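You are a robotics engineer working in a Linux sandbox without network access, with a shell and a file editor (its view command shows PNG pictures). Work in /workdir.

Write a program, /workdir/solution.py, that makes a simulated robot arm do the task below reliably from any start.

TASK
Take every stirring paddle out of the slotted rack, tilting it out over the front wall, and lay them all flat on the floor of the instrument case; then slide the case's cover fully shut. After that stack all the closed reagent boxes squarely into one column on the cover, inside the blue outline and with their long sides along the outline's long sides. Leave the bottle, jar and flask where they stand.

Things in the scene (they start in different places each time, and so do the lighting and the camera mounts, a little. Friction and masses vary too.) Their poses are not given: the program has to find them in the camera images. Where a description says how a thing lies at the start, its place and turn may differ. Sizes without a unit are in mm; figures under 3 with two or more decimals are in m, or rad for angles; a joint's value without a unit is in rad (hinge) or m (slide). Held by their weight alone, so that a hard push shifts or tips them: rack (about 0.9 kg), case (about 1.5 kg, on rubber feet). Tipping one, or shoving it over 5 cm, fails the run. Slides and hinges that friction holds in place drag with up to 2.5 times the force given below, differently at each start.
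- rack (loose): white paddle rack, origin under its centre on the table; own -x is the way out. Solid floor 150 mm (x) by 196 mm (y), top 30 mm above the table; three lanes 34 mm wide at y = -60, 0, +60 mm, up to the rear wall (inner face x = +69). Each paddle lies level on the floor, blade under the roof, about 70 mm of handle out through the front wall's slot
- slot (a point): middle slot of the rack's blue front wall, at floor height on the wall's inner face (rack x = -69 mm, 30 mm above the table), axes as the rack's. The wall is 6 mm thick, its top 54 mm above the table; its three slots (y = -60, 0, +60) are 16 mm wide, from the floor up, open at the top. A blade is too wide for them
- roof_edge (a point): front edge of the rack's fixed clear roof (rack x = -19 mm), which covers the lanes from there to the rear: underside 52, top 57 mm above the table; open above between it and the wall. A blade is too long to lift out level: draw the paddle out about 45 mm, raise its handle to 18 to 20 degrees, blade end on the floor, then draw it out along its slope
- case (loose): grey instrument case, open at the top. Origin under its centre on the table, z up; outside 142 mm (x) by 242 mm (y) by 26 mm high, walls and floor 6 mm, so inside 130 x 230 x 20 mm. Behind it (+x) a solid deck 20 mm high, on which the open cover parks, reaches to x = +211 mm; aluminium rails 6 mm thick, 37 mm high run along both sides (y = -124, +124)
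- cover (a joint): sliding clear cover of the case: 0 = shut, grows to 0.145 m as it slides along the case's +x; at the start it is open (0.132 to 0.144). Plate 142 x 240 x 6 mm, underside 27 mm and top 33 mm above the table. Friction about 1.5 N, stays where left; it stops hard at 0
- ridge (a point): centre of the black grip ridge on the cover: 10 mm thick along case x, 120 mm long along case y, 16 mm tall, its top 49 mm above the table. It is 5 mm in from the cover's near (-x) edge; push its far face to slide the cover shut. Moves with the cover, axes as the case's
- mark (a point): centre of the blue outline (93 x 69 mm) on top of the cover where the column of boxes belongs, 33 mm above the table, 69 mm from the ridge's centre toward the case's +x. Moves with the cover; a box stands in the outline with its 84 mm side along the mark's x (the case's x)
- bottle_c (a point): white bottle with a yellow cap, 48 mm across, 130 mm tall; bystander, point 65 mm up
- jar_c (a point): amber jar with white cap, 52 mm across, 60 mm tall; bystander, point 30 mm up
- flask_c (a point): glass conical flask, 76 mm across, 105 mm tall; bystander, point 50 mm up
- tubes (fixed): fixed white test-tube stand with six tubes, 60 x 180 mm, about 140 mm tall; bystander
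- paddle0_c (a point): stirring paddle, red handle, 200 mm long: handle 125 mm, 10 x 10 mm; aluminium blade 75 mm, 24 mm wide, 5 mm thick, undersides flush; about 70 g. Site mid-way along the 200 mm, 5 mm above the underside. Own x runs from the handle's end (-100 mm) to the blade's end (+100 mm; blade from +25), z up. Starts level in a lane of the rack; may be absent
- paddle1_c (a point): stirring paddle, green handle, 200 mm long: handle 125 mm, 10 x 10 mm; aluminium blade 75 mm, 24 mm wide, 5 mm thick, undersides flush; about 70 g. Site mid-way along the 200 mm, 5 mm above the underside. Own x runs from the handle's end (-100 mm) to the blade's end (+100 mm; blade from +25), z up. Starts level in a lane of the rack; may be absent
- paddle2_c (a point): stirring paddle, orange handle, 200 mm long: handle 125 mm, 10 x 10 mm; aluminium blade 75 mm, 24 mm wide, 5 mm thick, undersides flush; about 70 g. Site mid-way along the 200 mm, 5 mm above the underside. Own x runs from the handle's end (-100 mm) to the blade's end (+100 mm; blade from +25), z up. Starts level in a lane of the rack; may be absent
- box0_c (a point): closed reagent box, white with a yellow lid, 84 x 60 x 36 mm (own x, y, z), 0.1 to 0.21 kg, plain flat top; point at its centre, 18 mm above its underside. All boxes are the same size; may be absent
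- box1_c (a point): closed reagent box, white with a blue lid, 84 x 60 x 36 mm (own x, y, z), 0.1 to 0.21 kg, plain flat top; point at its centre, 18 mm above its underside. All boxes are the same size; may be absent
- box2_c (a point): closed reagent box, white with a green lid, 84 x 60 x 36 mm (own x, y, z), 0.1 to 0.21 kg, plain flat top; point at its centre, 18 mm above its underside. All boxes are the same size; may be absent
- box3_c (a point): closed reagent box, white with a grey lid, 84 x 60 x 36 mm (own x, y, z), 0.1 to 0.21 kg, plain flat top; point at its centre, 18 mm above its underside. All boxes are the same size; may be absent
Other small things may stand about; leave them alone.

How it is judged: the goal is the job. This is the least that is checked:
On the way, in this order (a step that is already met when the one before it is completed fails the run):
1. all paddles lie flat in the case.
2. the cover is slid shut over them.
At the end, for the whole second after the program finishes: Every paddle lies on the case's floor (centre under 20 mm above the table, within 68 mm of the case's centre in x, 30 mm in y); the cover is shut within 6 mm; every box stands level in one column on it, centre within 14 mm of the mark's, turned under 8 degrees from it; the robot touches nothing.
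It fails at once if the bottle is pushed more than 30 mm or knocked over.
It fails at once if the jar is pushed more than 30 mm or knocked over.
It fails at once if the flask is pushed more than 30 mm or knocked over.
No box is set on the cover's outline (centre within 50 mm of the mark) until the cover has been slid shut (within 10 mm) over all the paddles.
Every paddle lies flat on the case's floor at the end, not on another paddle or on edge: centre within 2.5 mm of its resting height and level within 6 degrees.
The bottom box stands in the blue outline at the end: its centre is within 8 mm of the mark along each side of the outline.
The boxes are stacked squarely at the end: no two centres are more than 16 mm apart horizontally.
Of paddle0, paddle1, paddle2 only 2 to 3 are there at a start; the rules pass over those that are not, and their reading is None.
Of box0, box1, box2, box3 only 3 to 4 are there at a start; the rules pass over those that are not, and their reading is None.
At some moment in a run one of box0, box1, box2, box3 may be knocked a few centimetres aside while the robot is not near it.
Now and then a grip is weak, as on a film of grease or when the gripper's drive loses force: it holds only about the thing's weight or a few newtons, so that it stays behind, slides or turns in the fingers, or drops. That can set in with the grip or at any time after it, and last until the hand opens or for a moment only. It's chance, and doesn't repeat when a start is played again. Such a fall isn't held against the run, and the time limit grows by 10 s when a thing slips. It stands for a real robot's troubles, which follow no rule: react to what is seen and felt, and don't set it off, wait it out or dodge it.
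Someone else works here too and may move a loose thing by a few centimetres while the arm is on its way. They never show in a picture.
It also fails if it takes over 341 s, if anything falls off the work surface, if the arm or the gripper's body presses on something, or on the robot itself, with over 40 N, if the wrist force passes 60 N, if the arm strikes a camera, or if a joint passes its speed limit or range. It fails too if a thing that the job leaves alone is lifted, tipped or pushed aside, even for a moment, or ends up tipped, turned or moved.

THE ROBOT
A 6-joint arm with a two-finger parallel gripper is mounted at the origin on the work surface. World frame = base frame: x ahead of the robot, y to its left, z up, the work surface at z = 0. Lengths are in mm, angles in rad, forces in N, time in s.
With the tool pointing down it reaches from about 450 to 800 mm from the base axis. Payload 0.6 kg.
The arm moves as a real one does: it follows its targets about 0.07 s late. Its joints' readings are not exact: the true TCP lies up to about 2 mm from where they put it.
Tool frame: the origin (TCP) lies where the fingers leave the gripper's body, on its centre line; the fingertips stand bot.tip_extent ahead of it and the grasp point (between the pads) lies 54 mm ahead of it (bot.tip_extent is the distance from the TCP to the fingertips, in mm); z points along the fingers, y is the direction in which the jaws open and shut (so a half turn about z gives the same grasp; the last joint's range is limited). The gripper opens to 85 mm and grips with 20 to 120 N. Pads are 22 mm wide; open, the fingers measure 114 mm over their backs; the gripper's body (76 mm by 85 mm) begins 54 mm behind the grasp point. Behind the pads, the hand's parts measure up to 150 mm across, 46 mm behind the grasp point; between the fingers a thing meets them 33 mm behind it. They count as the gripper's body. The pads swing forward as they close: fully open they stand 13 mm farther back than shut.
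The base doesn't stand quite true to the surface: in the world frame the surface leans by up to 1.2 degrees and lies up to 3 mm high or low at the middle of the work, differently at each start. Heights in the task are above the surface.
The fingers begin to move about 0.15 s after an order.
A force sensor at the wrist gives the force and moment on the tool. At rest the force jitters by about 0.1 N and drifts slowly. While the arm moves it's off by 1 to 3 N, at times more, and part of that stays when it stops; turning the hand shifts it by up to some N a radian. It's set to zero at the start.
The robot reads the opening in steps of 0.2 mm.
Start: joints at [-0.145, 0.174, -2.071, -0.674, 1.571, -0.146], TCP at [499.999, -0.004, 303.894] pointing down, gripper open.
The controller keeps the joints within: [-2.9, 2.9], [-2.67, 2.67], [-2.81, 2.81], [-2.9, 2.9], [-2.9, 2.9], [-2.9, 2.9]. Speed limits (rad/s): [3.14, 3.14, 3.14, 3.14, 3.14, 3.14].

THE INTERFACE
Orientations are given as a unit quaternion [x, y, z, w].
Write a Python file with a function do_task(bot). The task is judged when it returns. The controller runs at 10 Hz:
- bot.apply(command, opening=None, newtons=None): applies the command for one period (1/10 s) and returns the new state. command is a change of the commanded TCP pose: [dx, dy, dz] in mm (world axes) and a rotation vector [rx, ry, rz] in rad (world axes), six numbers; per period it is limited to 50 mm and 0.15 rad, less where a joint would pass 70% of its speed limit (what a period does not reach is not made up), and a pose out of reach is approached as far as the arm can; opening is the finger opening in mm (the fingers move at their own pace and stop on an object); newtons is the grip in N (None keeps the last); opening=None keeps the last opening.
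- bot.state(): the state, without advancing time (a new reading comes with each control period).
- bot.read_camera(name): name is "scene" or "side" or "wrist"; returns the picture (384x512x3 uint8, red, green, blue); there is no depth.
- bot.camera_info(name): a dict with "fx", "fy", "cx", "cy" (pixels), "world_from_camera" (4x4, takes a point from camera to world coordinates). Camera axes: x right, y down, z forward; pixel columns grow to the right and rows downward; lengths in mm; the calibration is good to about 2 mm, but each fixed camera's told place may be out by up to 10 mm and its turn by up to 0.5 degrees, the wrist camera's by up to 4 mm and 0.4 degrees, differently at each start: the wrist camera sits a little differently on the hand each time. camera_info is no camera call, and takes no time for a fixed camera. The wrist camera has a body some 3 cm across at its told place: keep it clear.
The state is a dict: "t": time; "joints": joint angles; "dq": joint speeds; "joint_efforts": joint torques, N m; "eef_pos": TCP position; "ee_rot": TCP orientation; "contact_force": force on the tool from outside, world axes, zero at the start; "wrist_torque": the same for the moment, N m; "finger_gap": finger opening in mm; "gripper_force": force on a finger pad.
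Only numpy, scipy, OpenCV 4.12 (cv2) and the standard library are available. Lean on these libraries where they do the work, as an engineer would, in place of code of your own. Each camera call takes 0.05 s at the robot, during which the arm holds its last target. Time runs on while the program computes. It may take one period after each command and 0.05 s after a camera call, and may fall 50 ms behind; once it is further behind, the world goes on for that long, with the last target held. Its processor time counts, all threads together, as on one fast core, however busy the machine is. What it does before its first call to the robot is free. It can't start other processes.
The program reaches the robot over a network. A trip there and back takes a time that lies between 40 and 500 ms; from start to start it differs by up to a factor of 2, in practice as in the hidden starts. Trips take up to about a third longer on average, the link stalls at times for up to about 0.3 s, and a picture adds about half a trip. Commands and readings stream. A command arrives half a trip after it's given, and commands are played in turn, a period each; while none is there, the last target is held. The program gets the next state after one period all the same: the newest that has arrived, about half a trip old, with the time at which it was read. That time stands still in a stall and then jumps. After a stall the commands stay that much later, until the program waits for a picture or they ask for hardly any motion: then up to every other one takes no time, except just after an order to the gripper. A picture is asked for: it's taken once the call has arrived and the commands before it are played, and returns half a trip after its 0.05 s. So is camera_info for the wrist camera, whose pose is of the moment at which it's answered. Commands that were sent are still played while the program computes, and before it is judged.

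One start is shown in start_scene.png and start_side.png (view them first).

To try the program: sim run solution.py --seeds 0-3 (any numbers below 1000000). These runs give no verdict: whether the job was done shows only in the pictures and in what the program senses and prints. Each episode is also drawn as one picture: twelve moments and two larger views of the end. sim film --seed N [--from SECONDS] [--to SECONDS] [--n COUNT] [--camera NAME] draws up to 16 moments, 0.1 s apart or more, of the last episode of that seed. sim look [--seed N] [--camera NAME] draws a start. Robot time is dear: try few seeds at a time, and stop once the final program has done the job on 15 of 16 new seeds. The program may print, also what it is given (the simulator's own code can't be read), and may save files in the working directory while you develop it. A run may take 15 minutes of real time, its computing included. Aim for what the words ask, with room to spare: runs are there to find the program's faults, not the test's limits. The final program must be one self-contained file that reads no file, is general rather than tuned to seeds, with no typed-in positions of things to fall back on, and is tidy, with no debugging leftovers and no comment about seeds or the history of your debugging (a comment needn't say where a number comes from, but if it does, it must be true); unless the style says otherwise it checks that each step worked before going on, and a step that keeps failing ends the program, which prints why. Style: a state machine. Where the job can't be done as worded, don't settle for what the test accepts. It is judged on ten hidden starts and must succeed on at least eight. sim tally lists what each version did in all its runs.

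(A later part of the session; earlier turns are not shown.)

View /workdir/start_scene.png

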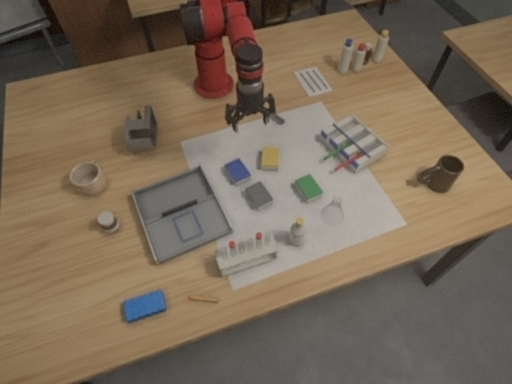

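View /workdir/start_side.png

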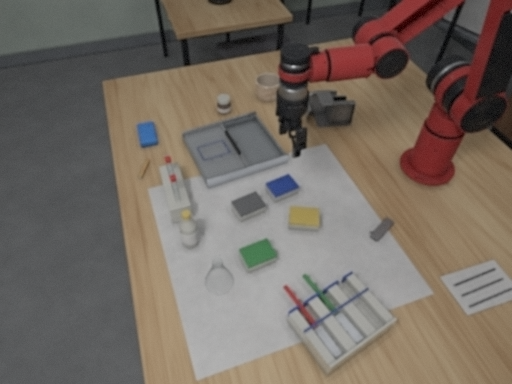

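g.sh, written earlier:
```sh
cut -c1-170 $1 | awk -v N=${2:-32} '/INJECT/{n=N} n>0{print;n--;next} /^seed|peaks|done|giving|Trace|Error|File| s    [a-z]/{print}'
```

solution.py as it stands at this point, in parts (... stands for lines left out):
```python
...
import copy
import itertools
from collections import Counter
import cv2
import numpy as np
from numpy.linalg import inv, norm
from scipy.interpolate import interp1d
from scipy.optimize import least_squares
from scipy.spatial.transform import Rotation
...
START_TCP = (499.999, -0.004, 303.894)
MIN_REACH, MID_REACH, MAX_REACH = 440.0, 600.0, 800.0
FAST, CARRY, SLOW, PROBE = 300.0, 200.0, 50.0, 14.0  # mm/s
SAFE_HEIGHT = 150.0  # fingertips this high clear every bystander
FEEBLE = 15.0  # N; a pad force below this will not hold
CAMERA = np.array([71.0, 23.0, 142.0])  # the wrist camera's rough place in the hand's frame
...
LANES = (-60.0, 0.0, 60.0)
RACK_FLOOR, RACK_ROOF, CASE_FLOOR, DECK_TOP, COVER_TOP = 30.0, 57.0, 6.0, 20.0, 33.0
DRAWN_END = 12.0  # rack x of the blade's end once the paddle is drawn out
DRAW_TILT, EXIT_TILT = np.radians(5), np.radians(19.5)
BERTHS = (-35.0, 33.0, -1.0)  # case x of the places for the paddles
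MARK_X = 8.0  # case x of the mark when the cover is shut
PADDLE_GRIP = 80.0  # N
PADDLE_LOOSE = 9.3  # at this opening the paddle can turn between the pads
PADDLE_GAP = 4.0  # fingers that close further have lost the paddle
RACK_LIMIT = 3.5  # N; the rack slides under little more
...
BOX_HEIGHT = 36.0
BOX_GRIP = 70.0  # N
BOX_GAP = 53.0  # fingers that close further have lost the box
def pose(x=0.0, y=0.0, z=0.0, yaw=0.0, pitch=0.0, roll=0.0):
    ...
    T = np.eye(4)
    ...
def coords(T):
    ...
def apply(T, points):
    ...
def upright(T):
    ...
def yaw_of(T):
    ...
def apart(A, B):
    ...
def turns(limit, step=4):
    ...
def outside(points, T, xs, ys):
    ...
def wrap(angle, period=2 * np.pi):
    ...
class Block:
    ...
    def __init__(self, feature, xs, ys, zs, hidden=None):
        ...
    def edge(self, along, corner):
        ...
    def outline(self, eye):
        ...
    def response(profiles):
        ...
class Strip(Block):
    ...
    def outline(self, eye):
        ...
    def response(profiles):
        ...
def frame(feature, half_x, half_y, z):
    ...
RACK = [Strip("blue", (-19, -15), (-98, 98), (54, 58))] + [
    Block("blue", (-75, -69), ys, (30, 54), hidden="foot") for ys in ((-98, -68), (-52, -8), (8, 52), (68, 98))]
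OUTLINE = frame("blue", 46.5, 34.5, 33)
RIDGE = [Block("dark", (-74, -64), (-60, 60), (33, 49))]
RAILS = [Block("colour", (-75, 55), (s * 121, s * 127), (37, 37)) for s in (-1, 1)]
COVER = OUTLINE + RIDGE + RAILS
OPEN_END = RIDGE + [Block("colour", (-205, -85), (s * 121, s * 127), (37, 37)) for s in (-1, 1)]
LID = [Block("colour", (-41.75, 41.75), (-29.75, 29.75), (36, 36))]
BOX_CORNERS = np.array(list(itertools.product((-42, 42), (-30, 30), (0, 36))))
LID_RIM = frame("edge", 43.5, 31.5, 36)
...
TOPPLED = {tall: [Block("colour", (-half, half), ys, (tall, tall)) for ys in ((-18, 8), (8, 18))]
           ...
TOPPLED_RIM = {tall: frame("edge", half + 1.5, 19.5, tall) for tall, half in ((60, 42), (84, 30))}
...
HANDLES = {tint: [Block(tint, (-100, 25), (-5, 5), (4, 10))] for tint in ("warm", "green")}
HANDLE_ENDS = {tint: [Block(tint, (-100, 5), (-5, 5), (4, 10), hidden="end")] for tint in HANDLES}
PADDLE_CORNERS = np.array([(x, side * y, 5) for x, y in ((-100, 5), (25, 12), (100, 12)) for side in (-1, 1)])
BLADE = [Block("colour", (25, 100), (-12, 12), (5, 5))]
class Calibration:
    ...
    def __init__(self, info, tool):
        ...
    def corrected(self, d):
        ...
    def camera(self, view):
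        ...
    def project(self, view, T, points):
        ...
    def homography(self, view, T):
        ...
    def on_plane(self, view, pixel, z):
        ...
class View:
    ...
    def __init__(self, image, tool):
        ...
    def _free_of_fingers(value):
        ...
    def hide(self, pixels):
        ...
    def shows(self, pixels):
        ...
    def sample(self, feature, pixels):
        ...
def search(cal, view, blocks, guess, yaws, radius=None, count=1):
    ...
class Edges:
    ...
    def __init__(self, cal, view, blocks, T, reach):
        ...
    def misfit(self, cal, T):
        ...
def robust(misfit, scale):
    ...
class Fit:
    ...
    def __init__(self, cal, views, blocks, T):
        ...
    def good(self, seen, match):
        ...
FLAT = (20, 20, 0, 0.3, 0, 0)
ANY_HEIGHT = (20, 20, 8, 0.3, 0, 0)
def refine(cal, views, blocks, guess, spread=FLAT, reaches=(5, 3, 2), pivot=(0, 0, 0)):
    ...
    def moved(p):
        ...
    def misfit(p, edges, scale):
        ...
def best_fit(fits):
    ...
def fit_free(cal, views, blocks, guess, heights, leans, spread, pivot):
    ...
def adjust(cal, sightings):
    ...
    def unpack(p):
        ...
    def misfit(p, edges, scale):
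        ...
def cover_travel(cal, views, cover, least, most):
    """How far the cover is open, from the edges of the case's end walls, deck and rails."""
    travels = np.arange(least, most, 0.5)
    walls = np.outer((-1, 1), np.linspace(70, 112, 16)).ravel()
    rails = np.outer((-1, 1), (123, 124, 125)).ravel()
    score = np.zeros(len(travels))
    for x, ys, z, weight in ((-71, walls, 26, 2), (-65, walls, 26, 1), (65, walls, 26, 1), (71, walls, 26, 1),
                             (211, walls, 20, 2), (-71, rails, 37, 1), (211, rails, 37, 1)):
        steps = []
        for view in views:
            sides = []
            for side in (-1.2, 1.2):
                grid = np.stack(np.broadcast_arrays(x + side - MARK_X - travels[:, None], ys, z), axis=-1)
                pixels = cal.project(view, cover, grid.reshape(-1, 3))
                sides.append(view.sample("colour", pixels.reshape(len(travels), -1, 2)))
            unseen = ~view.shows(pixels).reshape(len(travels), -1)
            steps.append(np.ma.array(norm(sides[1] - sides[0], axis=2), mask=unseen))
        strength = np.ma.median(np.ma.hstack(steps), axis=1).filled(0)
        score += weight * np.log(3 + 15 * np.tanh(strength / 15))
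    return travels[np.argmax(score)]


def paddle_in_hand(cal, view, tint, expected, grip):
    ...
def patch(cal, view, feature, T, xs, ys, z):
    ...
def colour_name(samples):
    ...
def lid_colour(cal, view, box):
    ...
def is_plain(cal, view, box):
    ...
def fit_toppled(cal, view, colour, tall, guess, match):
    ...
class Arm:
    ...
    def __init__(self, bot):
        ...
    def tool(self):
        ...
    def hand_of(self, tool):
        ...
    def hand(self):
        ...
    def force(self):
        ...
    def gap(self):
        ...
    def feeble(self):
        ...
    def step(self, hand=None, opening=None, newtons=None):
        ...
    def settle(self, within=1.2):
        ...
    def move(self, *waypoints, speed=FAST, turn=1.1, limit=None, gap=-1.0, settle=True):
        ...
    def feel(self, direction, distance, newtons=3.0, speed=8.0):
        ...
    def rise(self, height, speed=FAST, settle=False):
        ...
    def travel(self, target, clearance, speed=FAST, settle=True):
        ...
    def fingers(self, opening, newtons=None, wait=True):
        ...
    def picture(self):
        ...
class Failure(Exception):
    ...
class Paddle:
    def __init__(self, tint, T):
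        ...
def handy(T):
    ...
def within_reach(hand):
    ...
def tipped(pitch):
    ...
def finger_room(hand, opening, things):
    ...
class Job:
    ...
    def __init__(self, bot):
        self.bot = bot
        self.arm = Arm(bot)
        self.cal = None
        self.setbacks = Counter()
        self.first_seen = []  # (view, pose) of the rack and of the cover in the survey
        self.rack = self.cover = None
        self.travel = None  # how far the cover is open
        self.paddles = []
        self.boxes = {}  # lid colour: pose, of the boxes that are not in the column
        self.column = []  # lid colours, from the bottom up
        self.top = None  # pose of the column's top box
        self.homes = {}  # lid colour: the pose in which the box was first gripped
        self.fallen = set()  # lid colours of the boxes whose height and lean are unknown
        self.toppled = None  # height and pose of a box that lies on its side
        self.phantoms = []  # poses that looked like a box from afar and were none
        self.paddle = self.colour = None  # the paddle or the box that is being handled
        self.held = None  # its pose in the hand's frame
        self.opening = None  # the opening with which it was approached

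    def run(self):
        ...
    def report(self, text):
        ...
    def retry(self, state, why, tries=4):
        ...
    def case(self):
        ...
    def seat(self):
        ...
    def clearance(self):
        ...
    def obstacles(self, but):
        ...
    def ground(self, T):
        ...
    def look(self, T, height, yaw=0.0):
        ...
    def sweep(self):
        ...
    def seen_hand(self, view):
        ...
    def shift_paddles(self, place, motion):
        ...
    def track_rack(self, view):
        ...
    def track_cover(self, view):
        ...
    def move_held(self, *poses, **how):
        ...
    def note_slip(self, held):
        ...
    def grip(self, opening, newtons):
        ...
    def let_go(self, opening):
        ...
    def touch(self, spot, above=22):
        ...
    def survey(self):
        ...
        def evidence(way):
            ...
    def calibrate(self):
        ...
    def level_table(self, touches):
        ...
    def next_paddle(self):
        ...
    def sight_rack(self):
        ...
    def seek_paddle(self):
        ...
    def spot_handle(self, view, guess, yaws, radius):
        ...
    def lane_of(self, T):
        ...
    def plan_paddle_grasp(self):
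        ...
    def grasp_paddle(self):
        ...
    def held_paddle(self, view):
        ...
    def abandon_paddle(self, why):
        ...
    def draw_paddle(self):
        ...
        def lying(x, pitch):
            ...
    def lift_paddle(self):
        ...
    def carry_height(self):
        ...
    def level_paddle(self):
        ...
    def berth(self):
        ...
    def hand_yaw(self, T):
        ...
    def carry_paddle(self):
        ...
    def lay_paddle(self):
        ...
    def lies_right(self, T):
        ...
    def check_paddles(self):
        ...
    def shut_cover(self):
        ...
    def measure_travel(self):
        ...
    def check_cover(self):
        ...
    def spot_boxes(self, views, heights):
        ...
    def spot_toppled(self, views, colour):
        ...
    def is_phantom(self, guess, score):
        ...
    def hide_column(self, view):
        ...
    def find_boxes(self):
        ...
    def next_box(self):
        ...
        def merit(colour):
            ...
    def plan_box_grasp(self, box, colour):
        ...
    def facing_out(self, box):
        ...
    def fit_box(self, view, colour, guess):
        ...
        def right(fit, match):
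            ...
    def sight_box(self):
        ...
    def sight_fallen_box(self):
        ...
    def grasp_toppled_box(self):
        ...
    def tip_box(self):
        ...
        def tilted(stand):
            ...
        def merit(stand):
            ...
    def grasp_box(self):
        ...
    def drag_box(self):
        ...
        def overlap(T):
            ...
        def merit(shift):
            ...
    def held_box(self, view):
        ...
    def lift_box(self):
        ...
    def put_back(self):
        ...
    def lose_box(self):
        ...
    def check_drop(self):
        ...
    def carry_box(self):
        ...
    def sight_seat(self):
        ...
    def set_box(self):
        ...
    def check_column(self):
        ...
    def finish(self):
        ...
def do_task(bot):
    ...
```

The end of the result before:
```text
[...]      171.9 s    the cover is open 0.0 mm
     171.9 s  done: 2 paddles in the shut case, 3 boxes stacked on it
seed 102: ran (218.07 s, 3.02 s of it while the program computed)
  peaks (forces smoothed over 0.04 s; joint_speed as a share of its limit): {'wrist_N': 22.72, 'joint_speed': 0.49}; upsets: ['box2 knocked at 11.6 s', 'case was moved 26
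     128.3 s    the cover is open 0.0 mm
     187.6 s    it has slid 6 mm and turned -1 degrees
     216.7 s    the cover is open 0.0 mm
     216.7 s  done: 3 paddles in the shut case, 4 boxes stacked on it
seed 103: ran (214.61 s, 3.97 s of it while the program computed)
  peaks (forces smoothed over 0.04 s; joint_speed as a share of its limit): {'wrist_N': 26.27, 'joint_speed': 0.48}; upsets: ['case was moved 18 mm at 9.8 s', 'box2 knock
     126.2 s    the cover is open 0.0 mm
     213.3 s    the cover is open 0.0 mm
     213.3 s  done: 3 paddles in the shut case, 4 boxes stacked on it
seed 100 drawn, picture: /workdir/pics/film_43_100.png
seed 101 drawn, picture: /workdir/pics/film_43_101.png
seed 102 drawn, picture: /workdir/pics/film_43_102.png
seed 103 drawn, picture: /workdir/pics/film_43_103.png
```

```bash
cd /workdir; cat > ends.py <<'E'
import sys,cv2,glob,os,numpy as np
I=[]
for s in sys.argv[1:]:
    f=max(glob.glob('pics/film_*_%s.png'%s),key=os.path.getmtime); im=cv2.imread(f)[675:]; im=np.clip(im*1.25,0,255).astype('u1'); cv2.putText(im,s,(150,25),0,.8,(0,255,255),2); I.append(im)
cv2.imwrite('m.png',np.vstack(I))
E
python3 ends.py 100 101 102 103; grep peaks s1.txt
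```

View /workdir/m.png

```text
  peaks (forces smoothed over 0.04 s; joint_speed as a share of its limit): {'wrist_N': 16.49, 'joint_speed': 0.46}; upsets: ['box3 knocked at 8.7 s']
  peaks (forces smoothed over 0.04 s; joint_speed as a share of its limit): {'wrist_N': 25.97, 'joint_speed': 0.5}; upsets: ['box1 knocked at 32.5 s']
  peaks (forces smoothed over 0.04 s; joint_speed as a share of its limit): {'wrist_N': 22.72, 'joint_speed': 0.49}; upsets: ['box2 knocked at 11.6 s', 'case was moved 26 mm at 15.0 s']
  peaks (forces smoothed over 0.04 s; joint_speed as a share of its limit): {'wrist_N': 26.27, 'joint_speed': 0.48}; upsets: ['case was moved 18 mm at 9.8 s', 'box2 knocked at 25.0 s']
```

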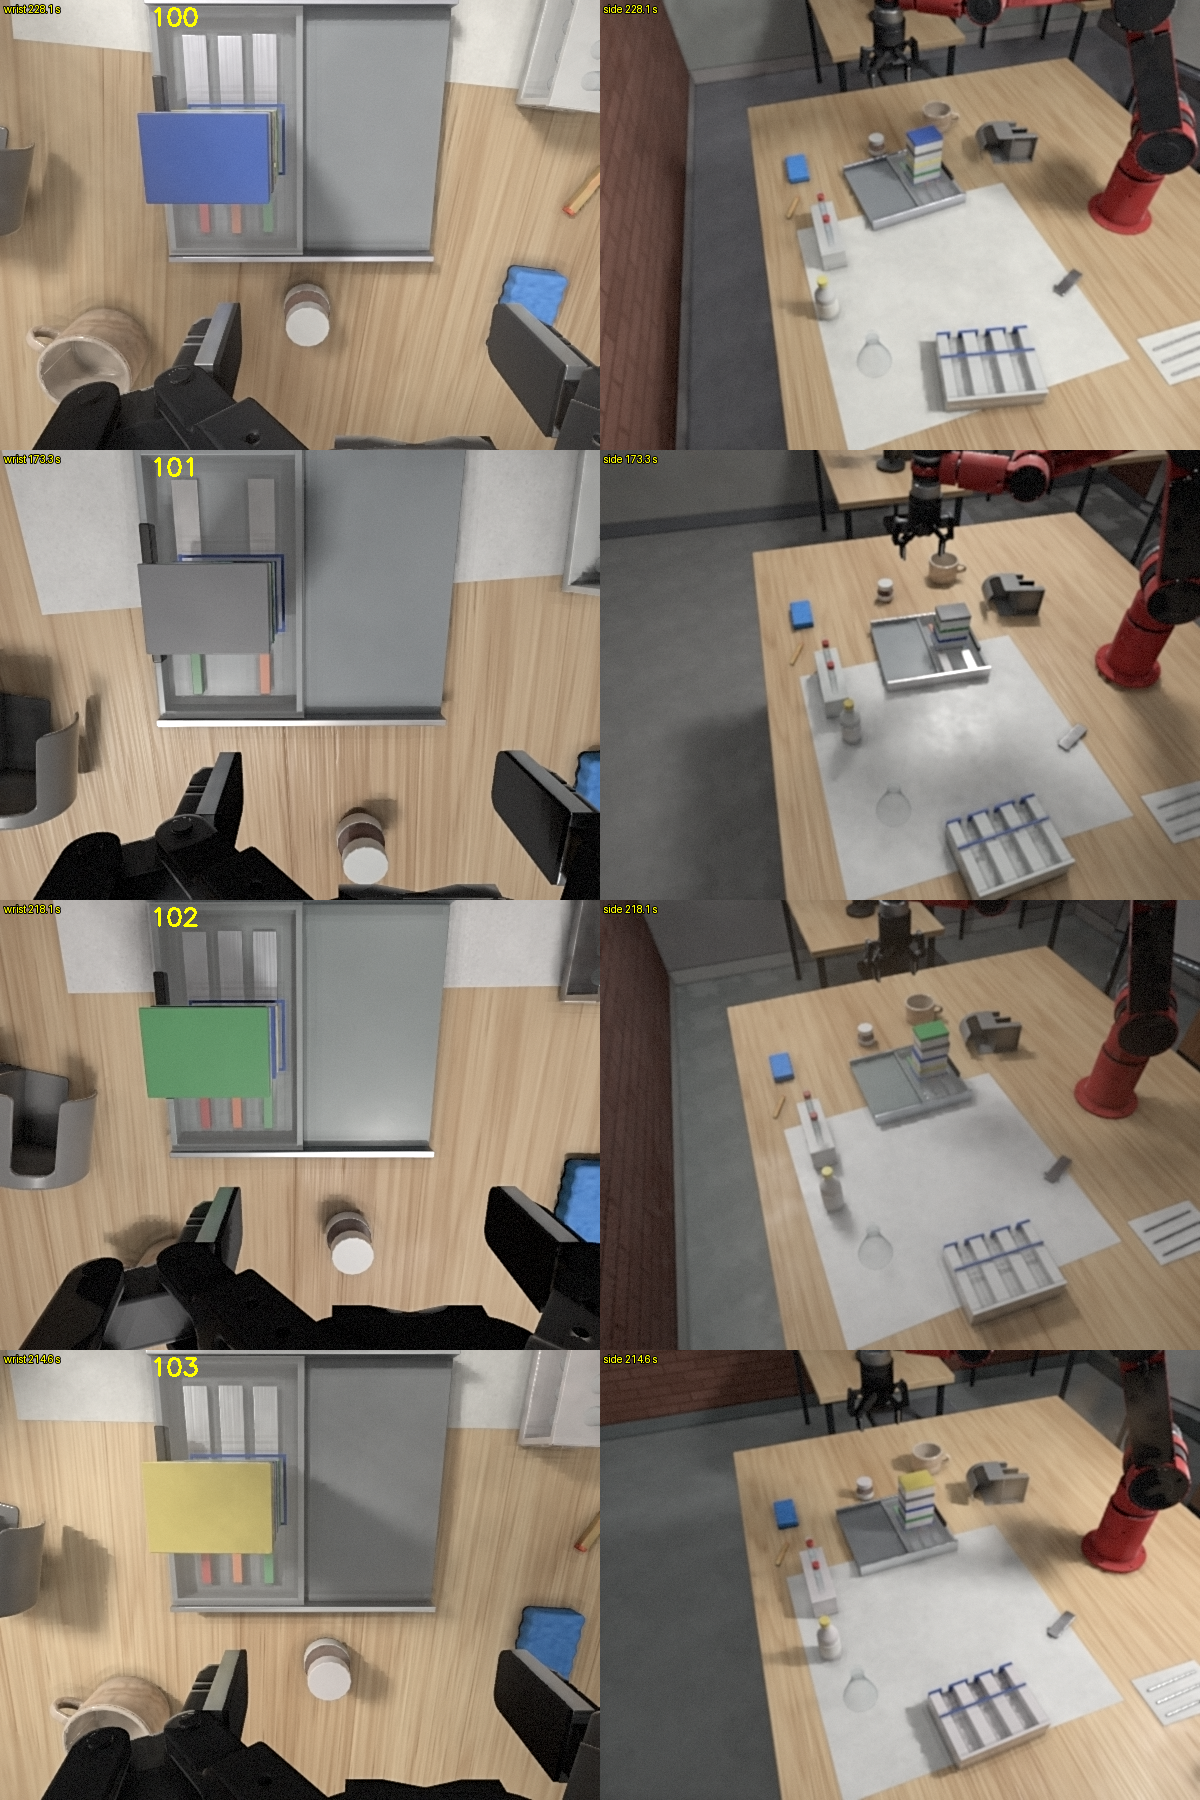

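```bash
cd /workdir; sim run solution.py --seeds 104-107 > s2.txt; sh g.sh s2.txt | grep -v "open 0.0"; grep -o "upsets.*" s2.txt; python3 ends.py 104 105 106 107
```

View /workdir/m.png

```text
seed 104: ran (176.63 s, 3.16 s of it while the program computed)
  peaks (forces smoothed over 0.04 s; joint_speed as a share of its limit): {'wrist_N': 24.22, 'joint_speed': 0.5}; upsets: ['box1 knocked at 31.0 s']
     133.5 s    the grip is feeble: gripping again
     175.3 s  done: 2 paddles in the shut case, 3 boxes stacked on it
seed 105: ran (177.38 s, 3.78 s of it while the program computed)
  peaks (forces smoothed over 0.04 s; joint_speed as a share of its limit): {'wrist_N': 26.0, 'joint_speed': 0.5}; upsets: ['case was moved 29 mm at 14.6 s', 'box1 knocke
     115.9 s    the grip is feeble: gripping again
     176.1 s  done: 2 paddles in the shut case, 3 boxes stacked on it
seed 106: ran (200.42 s, 3.98 s of it while the program computed)
  peaks (forces smoothed over 0.04 s; joint_speed as a share of its limit): {'wrist_N': 24.9, 'joint_speed': 0.48}; upsets: ['box0 knocked at 48.2 s']
      77.0 s    the paddle has dropped
     199.1 s  done: 2 paddles in the shut case, 3 boxes stacked on it
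seed 107: ran (193.66 s, 4.16 s of it while the program computed)
  peaks (forces smoothed over 0.04 s; joint_speed as a share of its limit): {'wrist_N': 20.35, 'joint_speed': 0.49}; upsets: ['box2 knocked at 54.8 s']
      70.3 s    the paddle does not follow the hand
     192.3 s  done: 2 paddles in the shut case, 3 boxes stacked on it
seed 104 drawn, picture: /workdir/pics/film_47_104.png
seed 105 drawn, picture: /workdir/pics/film_47_105.png
seed 106 drawn, picture: /workdir/pics/film_47_106.png
seed 107 drawn, picture: /workdir/pics/film_47_107.png
upsets: ['box1 knocked at 31.0 s']
upsets: ['case was moved 29 mm at 14.6 s', 'box1 knocked at 31.1 s']
upsets: ['box0 knocked at 48.2 s']
upsets: ['box2 knocked at 54.8 s']
```

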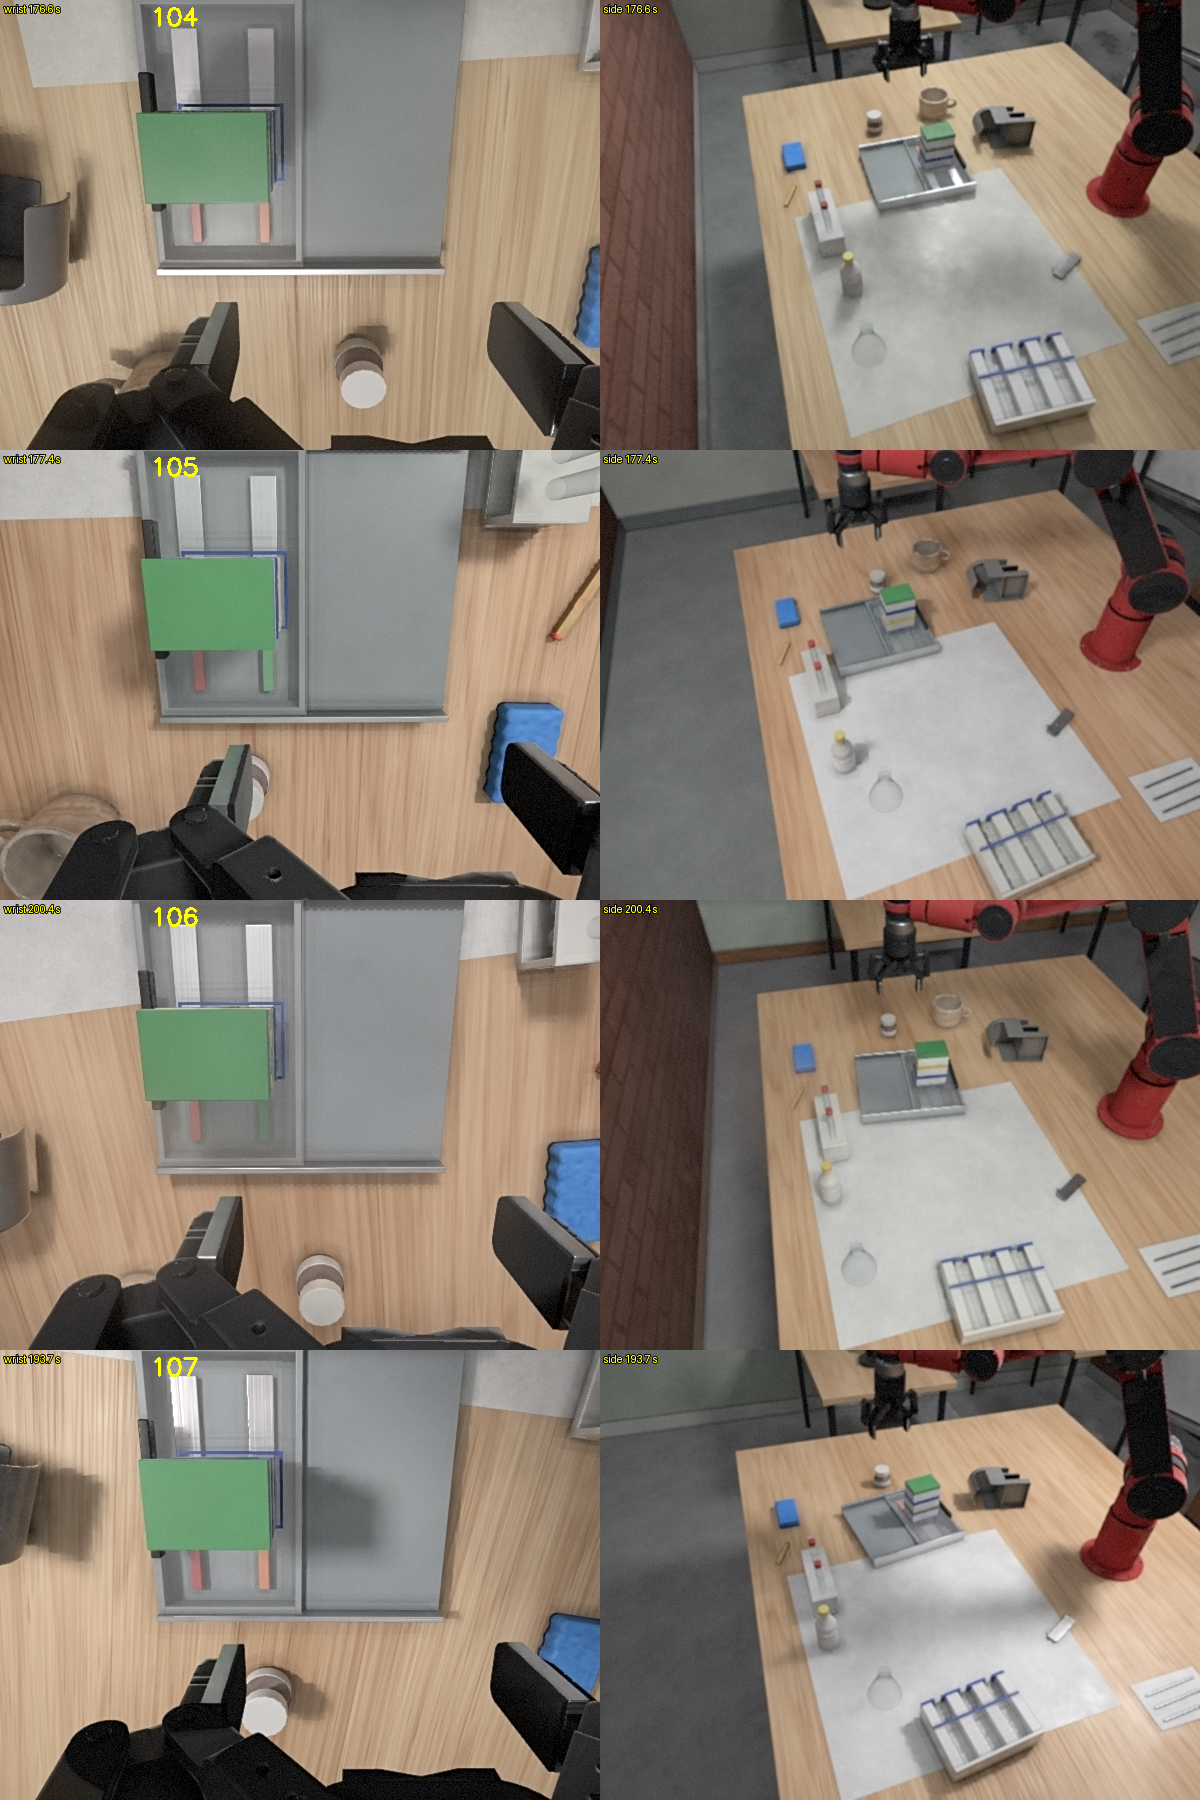

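```bash
cd /workdir; sim run solution.py --seeds 108-111 > s3.txt; sh g.sh s3.txt | grep -v "open 0.0"; grep -o "upsets.*" s3.txt; python3 ends.py 108 109 110 111; sim tally | tail -2
```

View /workdir/m.png

```text
seed 108: ran (188.23 s, 3.54 s of it while the program computed)
  peaks (forces smoothed over 0.04 s; joint_speed as a share of its limit): {'wrist_N': 24.95, 'joint_speed': 0.46}; upsets: ['case was moved 27 mm at 9.3 s', 'box1 knock
     159.4 s    it has slid 7 mm and turned -2 degrees
     178.7 s    it has slid 5 mm and turned -1 degrees
     186.9 s  done: 2 paddles in the shut case, 4 boxes stacked on it
seed 109: ran (178.85 s, 3.5 s of it while the program computed)
  peaks (forces smoothed over 0.04 s; joint_speed as a share of its limit): {'wrist_N': 29.42, 'joint_speed': 0.46}
     135.5 s    the grip is feeble: gripping again
     155.7 s    the grip is feeble: gripping again
     177.5 s  done: 2 paddles in the shut case, 3 boxes stacked on it
seed 110: ran (194.07 s, 4.36 s of it while the program computed)
  peaks (forces smoothed over 0.04 s; joint_speed as a share of its limit): {'wrist_N': 31.28, 'joint_speed': 0.47}; upsets: ['box2 knocked at 52.2 s']
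     129.7 s    the yellow box is not where it was
     138.3 s    the fingers have no room beside a box
     151.2 s    the grip is feeble: gripping again
     192.7 s  done: 2 paddles in the shut case, 3 boxes stacked on it
seed 111: ran (178.57 s, 3.02 s of it while the program computed)
  peaks (forces smoothed over 0.04 s; joint_speed as a share of its limit): {'wrist_N': 27.57, 'joint_speed': 0.49}; upsets: ['box0 knocked at 13.7 s']
     135.8 s    the grip is feeble: gripping again
     177.2 s  done: 2 paddles in the shut case, 3 boxes stacked on it
seed 108 drawn, picture: /workdir/pics/film_51_108.png
seed 109 drawn, picture: /workdir/pics/film_51_109.png
seed 110 drawn, picture: /workdir/pics/film_51_110.png
seed 111 drawn, picture: /workdir/pics/film_51_111.png
upsets: ['case was moved 27 mm at 9.3 s', 'box1 knocked at 57.6 s']
upsets: ['box2 knocked at 52.2 s']
upsets: ['box0 knocked at 13.7 s']
version 19, run.py: 1 runs, on seeds 7; peak wrist force 26 N, highest fall 0 mm, largest shift of a thing to be left alone 1 mm
version 20, solution.py as it stands: 12 runs, on seeds 100-111; peak wrist force 31 N, highest fall 57 mm, largest shift of a thing to be left alone 2 mm
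```

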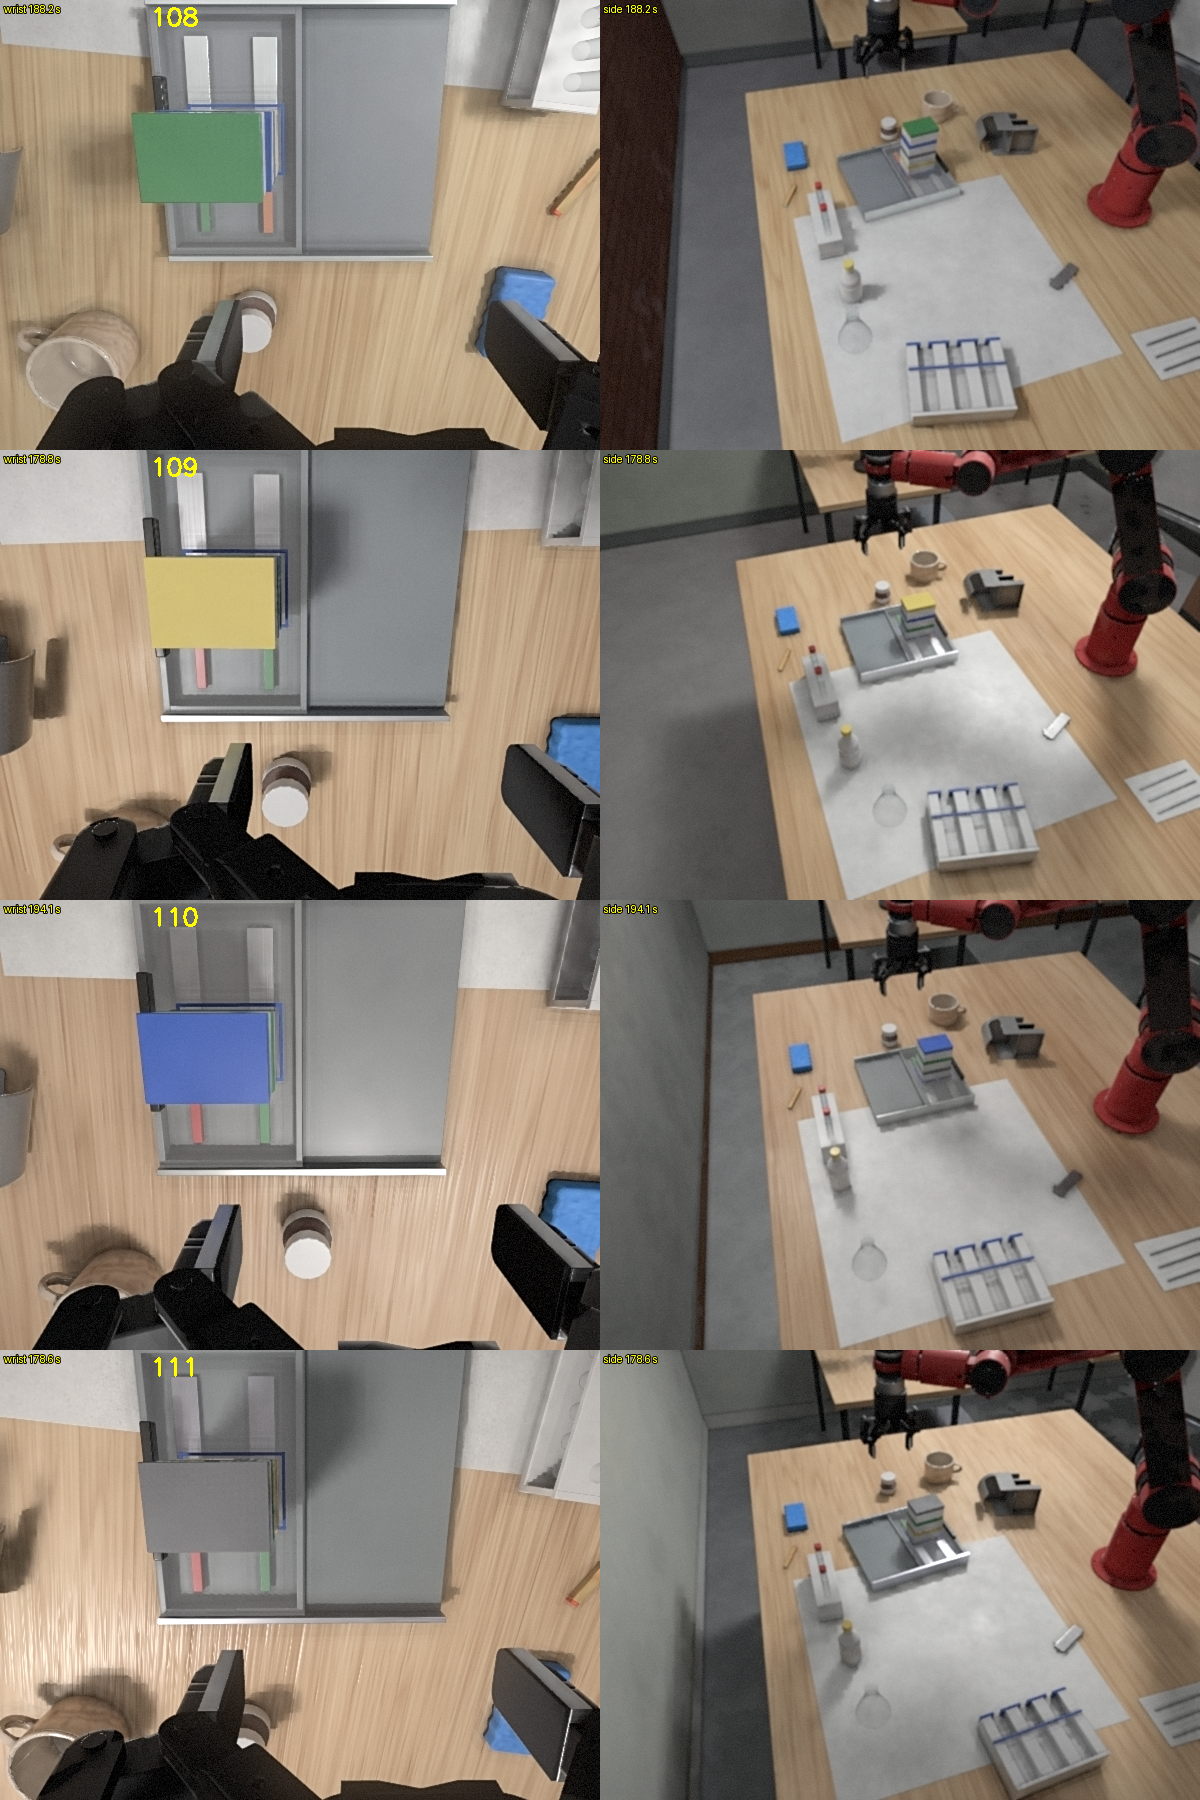

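```bash
cd /workdir; sim run solution.py --seeds 112-115 > s4.txt; sh g.sh s4.txt | grep -v "open 0.0"; grep -o "upsets.*" s4.txt; python3 ends.py 112 113 114 115; sim tally | tail -12
```

View /workdir/m.png

```text
seed 112: ran (160.11 s, 3.77 s of it while the program computed)
  peaks (forces smoothed over 0.04 s; joint_speed as a share of its limit): {'wrist_N': 27.59, 'joint_speed': 0.5}; upsets: ['box0 knocked at 57.4 s']
      69.1 s    the grip is feeble: gripping again
      72.4 s    the paddle stayed behind in the rack
     132.2 s    the fingers met something beside the box
     138.1 s    the fingers met something beside the box
     144.2 s    the fingers met something beside the box
     150.1 s    the fingers met something beside the box
     156.3 s    the fingers met something beside the box
     156.3 s  giving up: the fingers met something beside the box
seed 113: ran (176.01 s, 3.27 s of it while the program computed)
  peaks (forces smoothed over 0.04 s; joint_speed as a share of its limit): {'wrist_N': 23.46, 'joint_speed': 0.47}
     155.9 s    the box's seat is not where it was
     174.7 s  done: 2 paddles in the shut case, 3 boxes stacked on it
seed 114: ran (177.29 s, 3.27 s of it while the program computed)
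  peaks (forces smoothed over 0.04 s; joint_speed as a share of its limit): {'wrist_N': 35.12, 'joint_speed': 0.49}; upsets: ['box0 knocked at 9.5 s']
     175.9 s  done: 2 paddles in the shut case, 3 boxes stacked on it
seed 115: ran (192.51 s, 3.42 s of it while the program computed)
  peaks (forces smoothed over 0.04 s; joint_speed as a share of its limit): {'wrist_N': 28.42, 'joint_speed': 0.48}; upsets: ['box0 knocked at 36.5 s']
     135.4 s    the box's seat is not where it was
     158.7 s    the box's seat is not where it was
     191.2 s  done: 2 paddles in the shut case, 4 boxes stacked on it
seed 112 drawn, picture: /workdir/pics/film_55_112.png
seed 113 drawn, picture: /workdir/pics/film_55_113.png
seed 114 drawn, picture: /workdir/pics/film_55_114.png
seed 115 drawn, picture: /workdir/pics/film_55_115.png
upsets: ['box0 knocked at 57.4 s']
upsets: ['box0 knocked at 9.5 s']
upsets: ['box0 knocked at 36.5 s']
version 9, run.py: 1 runs, on seeds 5; peak wrist force 21 N, highest fall 0 mm, largest shift of a thing to be left alone 0 mm
version 10, run.py: 6 runs, on seeds 6-11; peak wrist force 31 N, highest fall 1 mm, largest shift of a thing to be left alone 2 mm
version 11, run.py: 1 runs, on seeds 6; peak wrist force 26 N, highest fall 59 mm, largest shift of a thing to be left alone 1 mm
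version 12, run.py: 1 runs, on seeds 6; peak wrist force 27 N, highest fall 68 mm, largest shift of a thing to be left alone 1 mm
version 13, run.py: 2 runs, on seeds 6,8; peak wrist force 26 N, highest fall 68 mm, largest shift of a thing to be left alone 1 mm
version 14, run.py: 1 runs, on seeds 6; peak wrist force 26 N, highest fall 56 mm, largest shift of a thing to be left alone 1 mm
version 15, run.py: 1 runs, on seeds 6; peak wrist force 26 N, highest fall 49 mm, largest shift of a thing to be left alone 1 mm
version 16, run.py: 1 runs, on seeds 11; peak wrist force 31 N, highest fall 24 mm, largest shift of a thing to be left alone 1 mm
version 17, run.py: 1 runs, on seeds 11; peak wrist force 31 N, highest fall 16 mm, largest shift of a thing to be left alone 1 mm
version 18, run.py: 2 runs, on seeds 1-2; peak wrist force 23 N, highest fall 23 mm, largest shift of a thing to be left alone 1 mm
version 19, run.py: 1 runs, on seeds 7; peak wrist force 26 N, highest fall 0 mm, largest shift of a thing to be left alone 1 mm
version 20, solution.py as it stands: 16 runs, on seeds 100-115; peak wrist force 35 N, highest fall 57 mm, largest shift of a thing to be left alone 2 mm
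```

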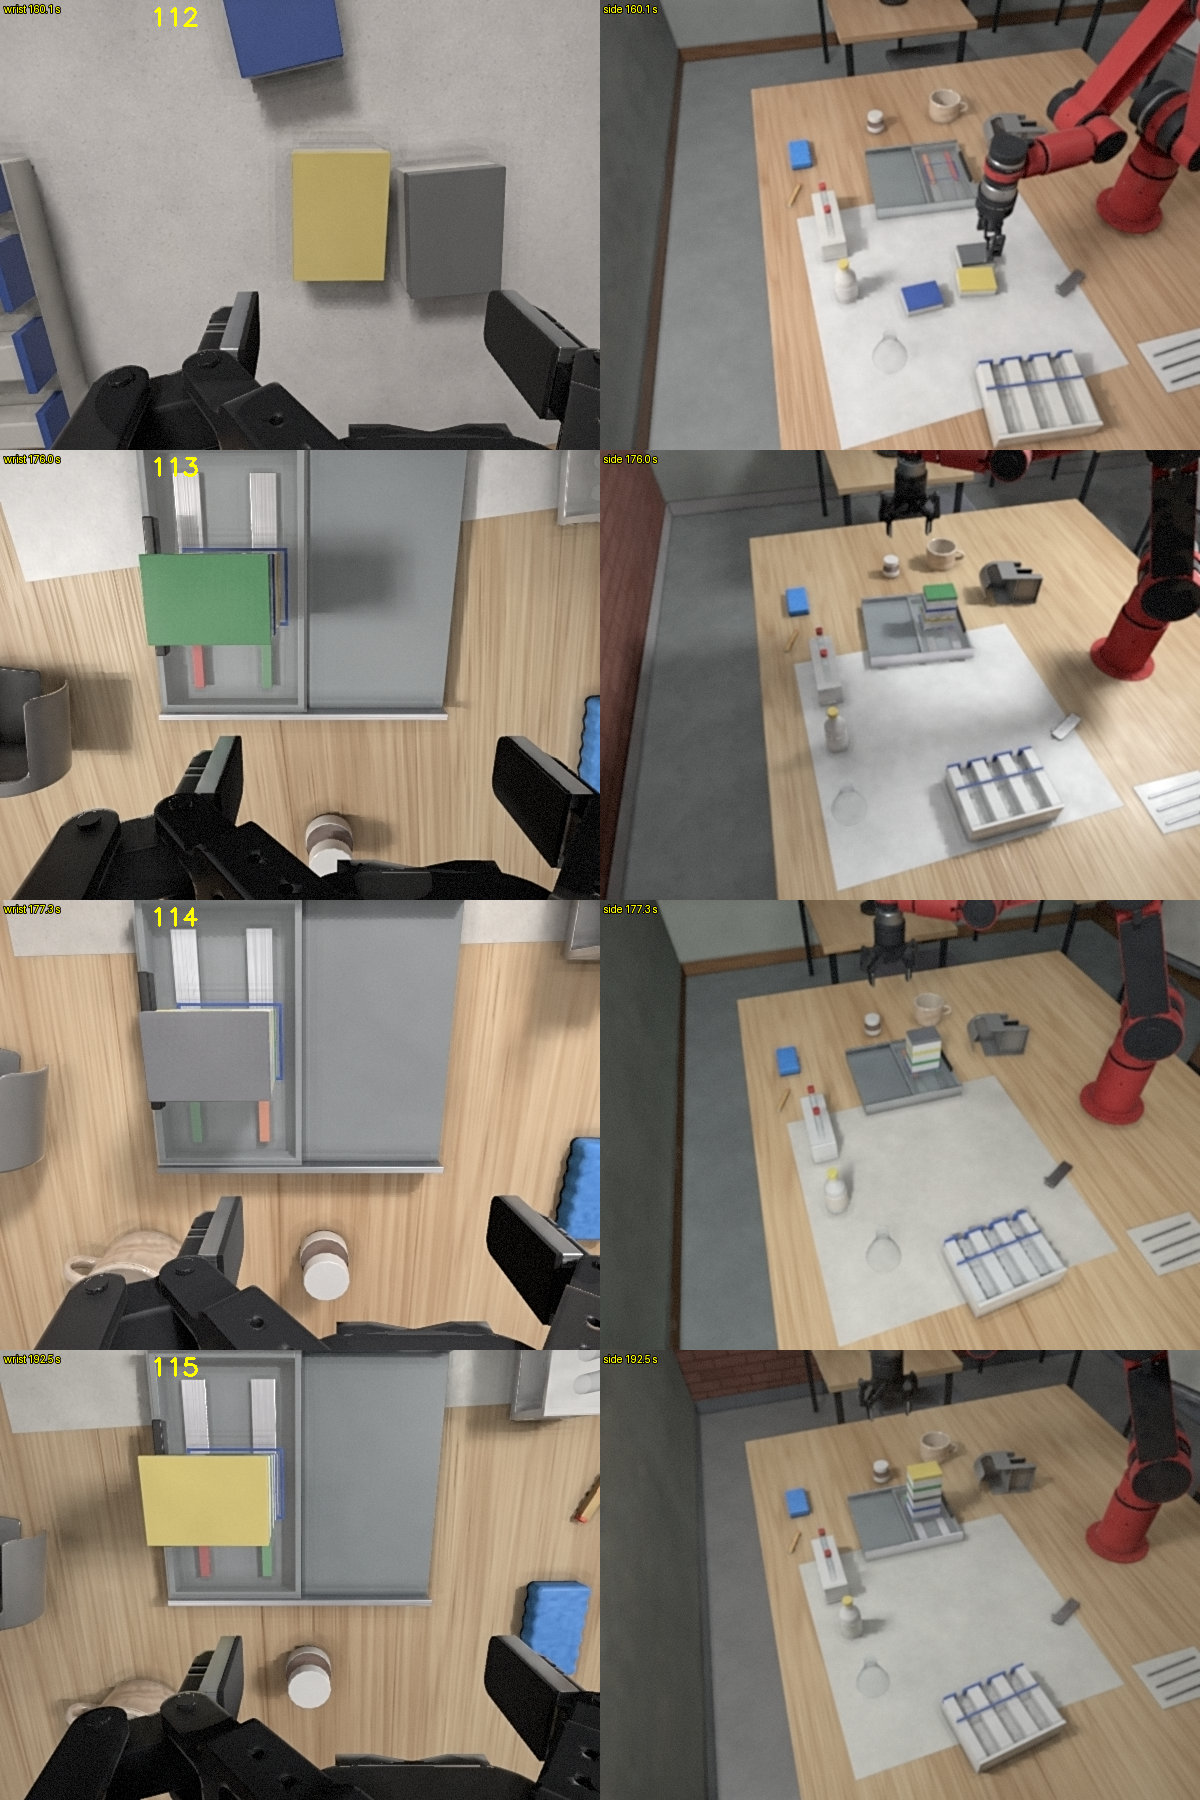

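```bash
cd /workdir; sed -n '/^seed 112/,/^seed 113/p' s4.txt | awk '$1>112'| head -14; sim film --seed 112 --from 119 --to 133 --n 16 --camera wrist; cat s[1-4].txt | grep -c "grip is feeble"; cat s[1-4].txt | grep -o "box[0-9] knocked" | wc -l; cat s[1-4].txt | grep -o "case was moved [0-9]*"; cat s[1-4].txt | grep -E " s    [a-z]" | grep -v "cover is open" | cut -c15- | sed 's/[0-9-]\+/N/g' | sort | uniq -c; cat s[1-4].txt | grep "cover is open" | cut -c15- | sort | uniq -c; cmp <(grep -v '"  DBG' core.py | grep -v '^$') <(grep -v '^$' solution.py) && echo same
```

```text
seed 112: ran (160.11 s, 3.77 s of it while the program computed)
  peaks (forces smoothed over 0.04 s; joint_speed as a share of its limit): {'wrist_N': 27.59, 'joint_speed': 0.5}; upsets: ['box0 knocked at 57.4 s']
  printed:
     115.5 s  check_cover
     118.4 s    the cover is open 0.0 mm
     118.4 s  find_boxes
     124.9 s  next_box
     124.9 s  sight_box
     127.6 s  grasp_box
     132.2 s    the fingers met something beside the box
     132.2 s  sight_box
     133.7 s  grasp_box
     138.1 s    the fingers met something beside the box
     138.1 s  sight_box
picture: /workdir/pics/part_4_112.png
8
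14
case was moved 26
case was moved 18
case was moved 29
case was moved 27
      4   it has slid N mm and turned N degrees
      3   the box's seat is not where it was
      1   the fingers have no room beside a box
      5   the fingers met something beside the box
      8   the grip is feeble: gripping again
      2   the paddle does not follow the hand
      1   the paddle has dropped
      1   the paddle stayed behind in the rack
      1   the yellow box is not where it was
     31   the cover is open 0.0 mm
same
```

View /workdir/pics/part_4_112.png

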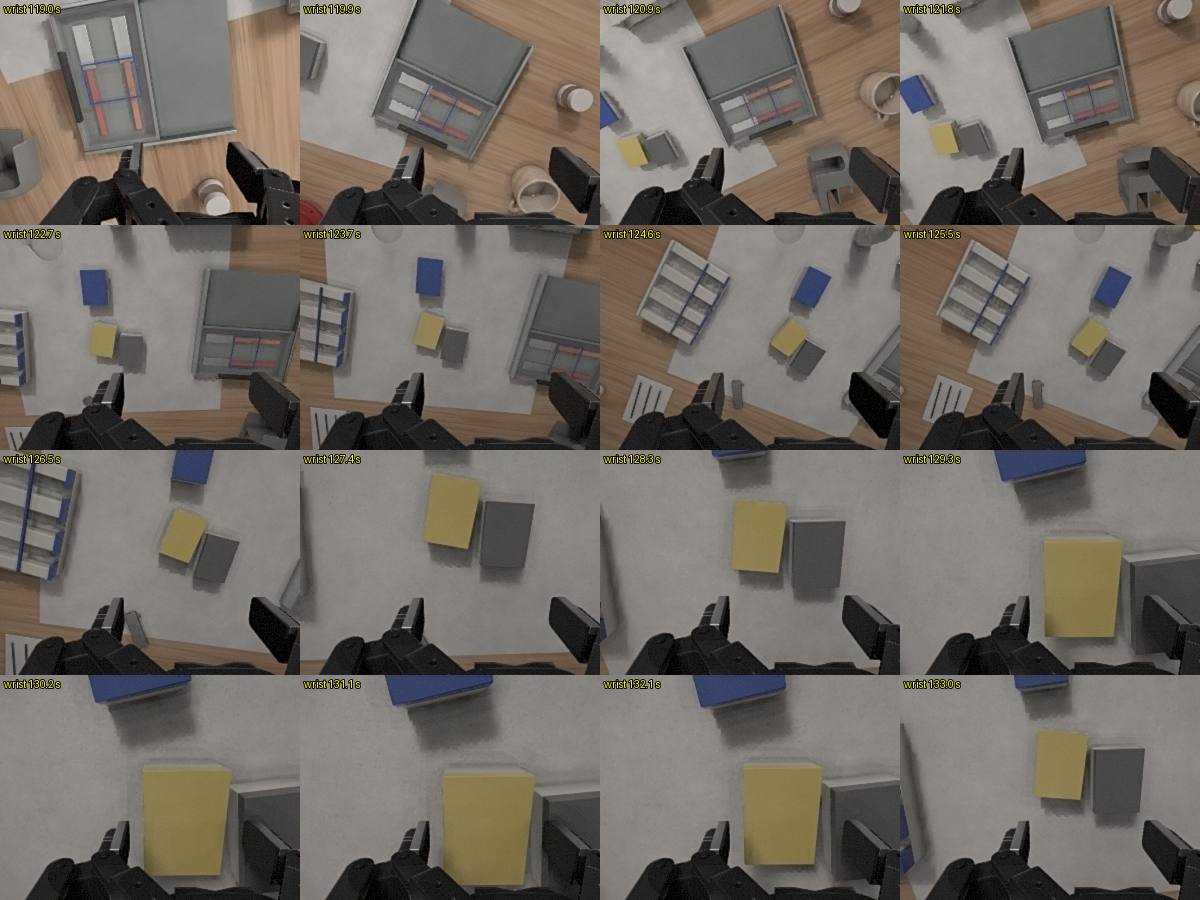

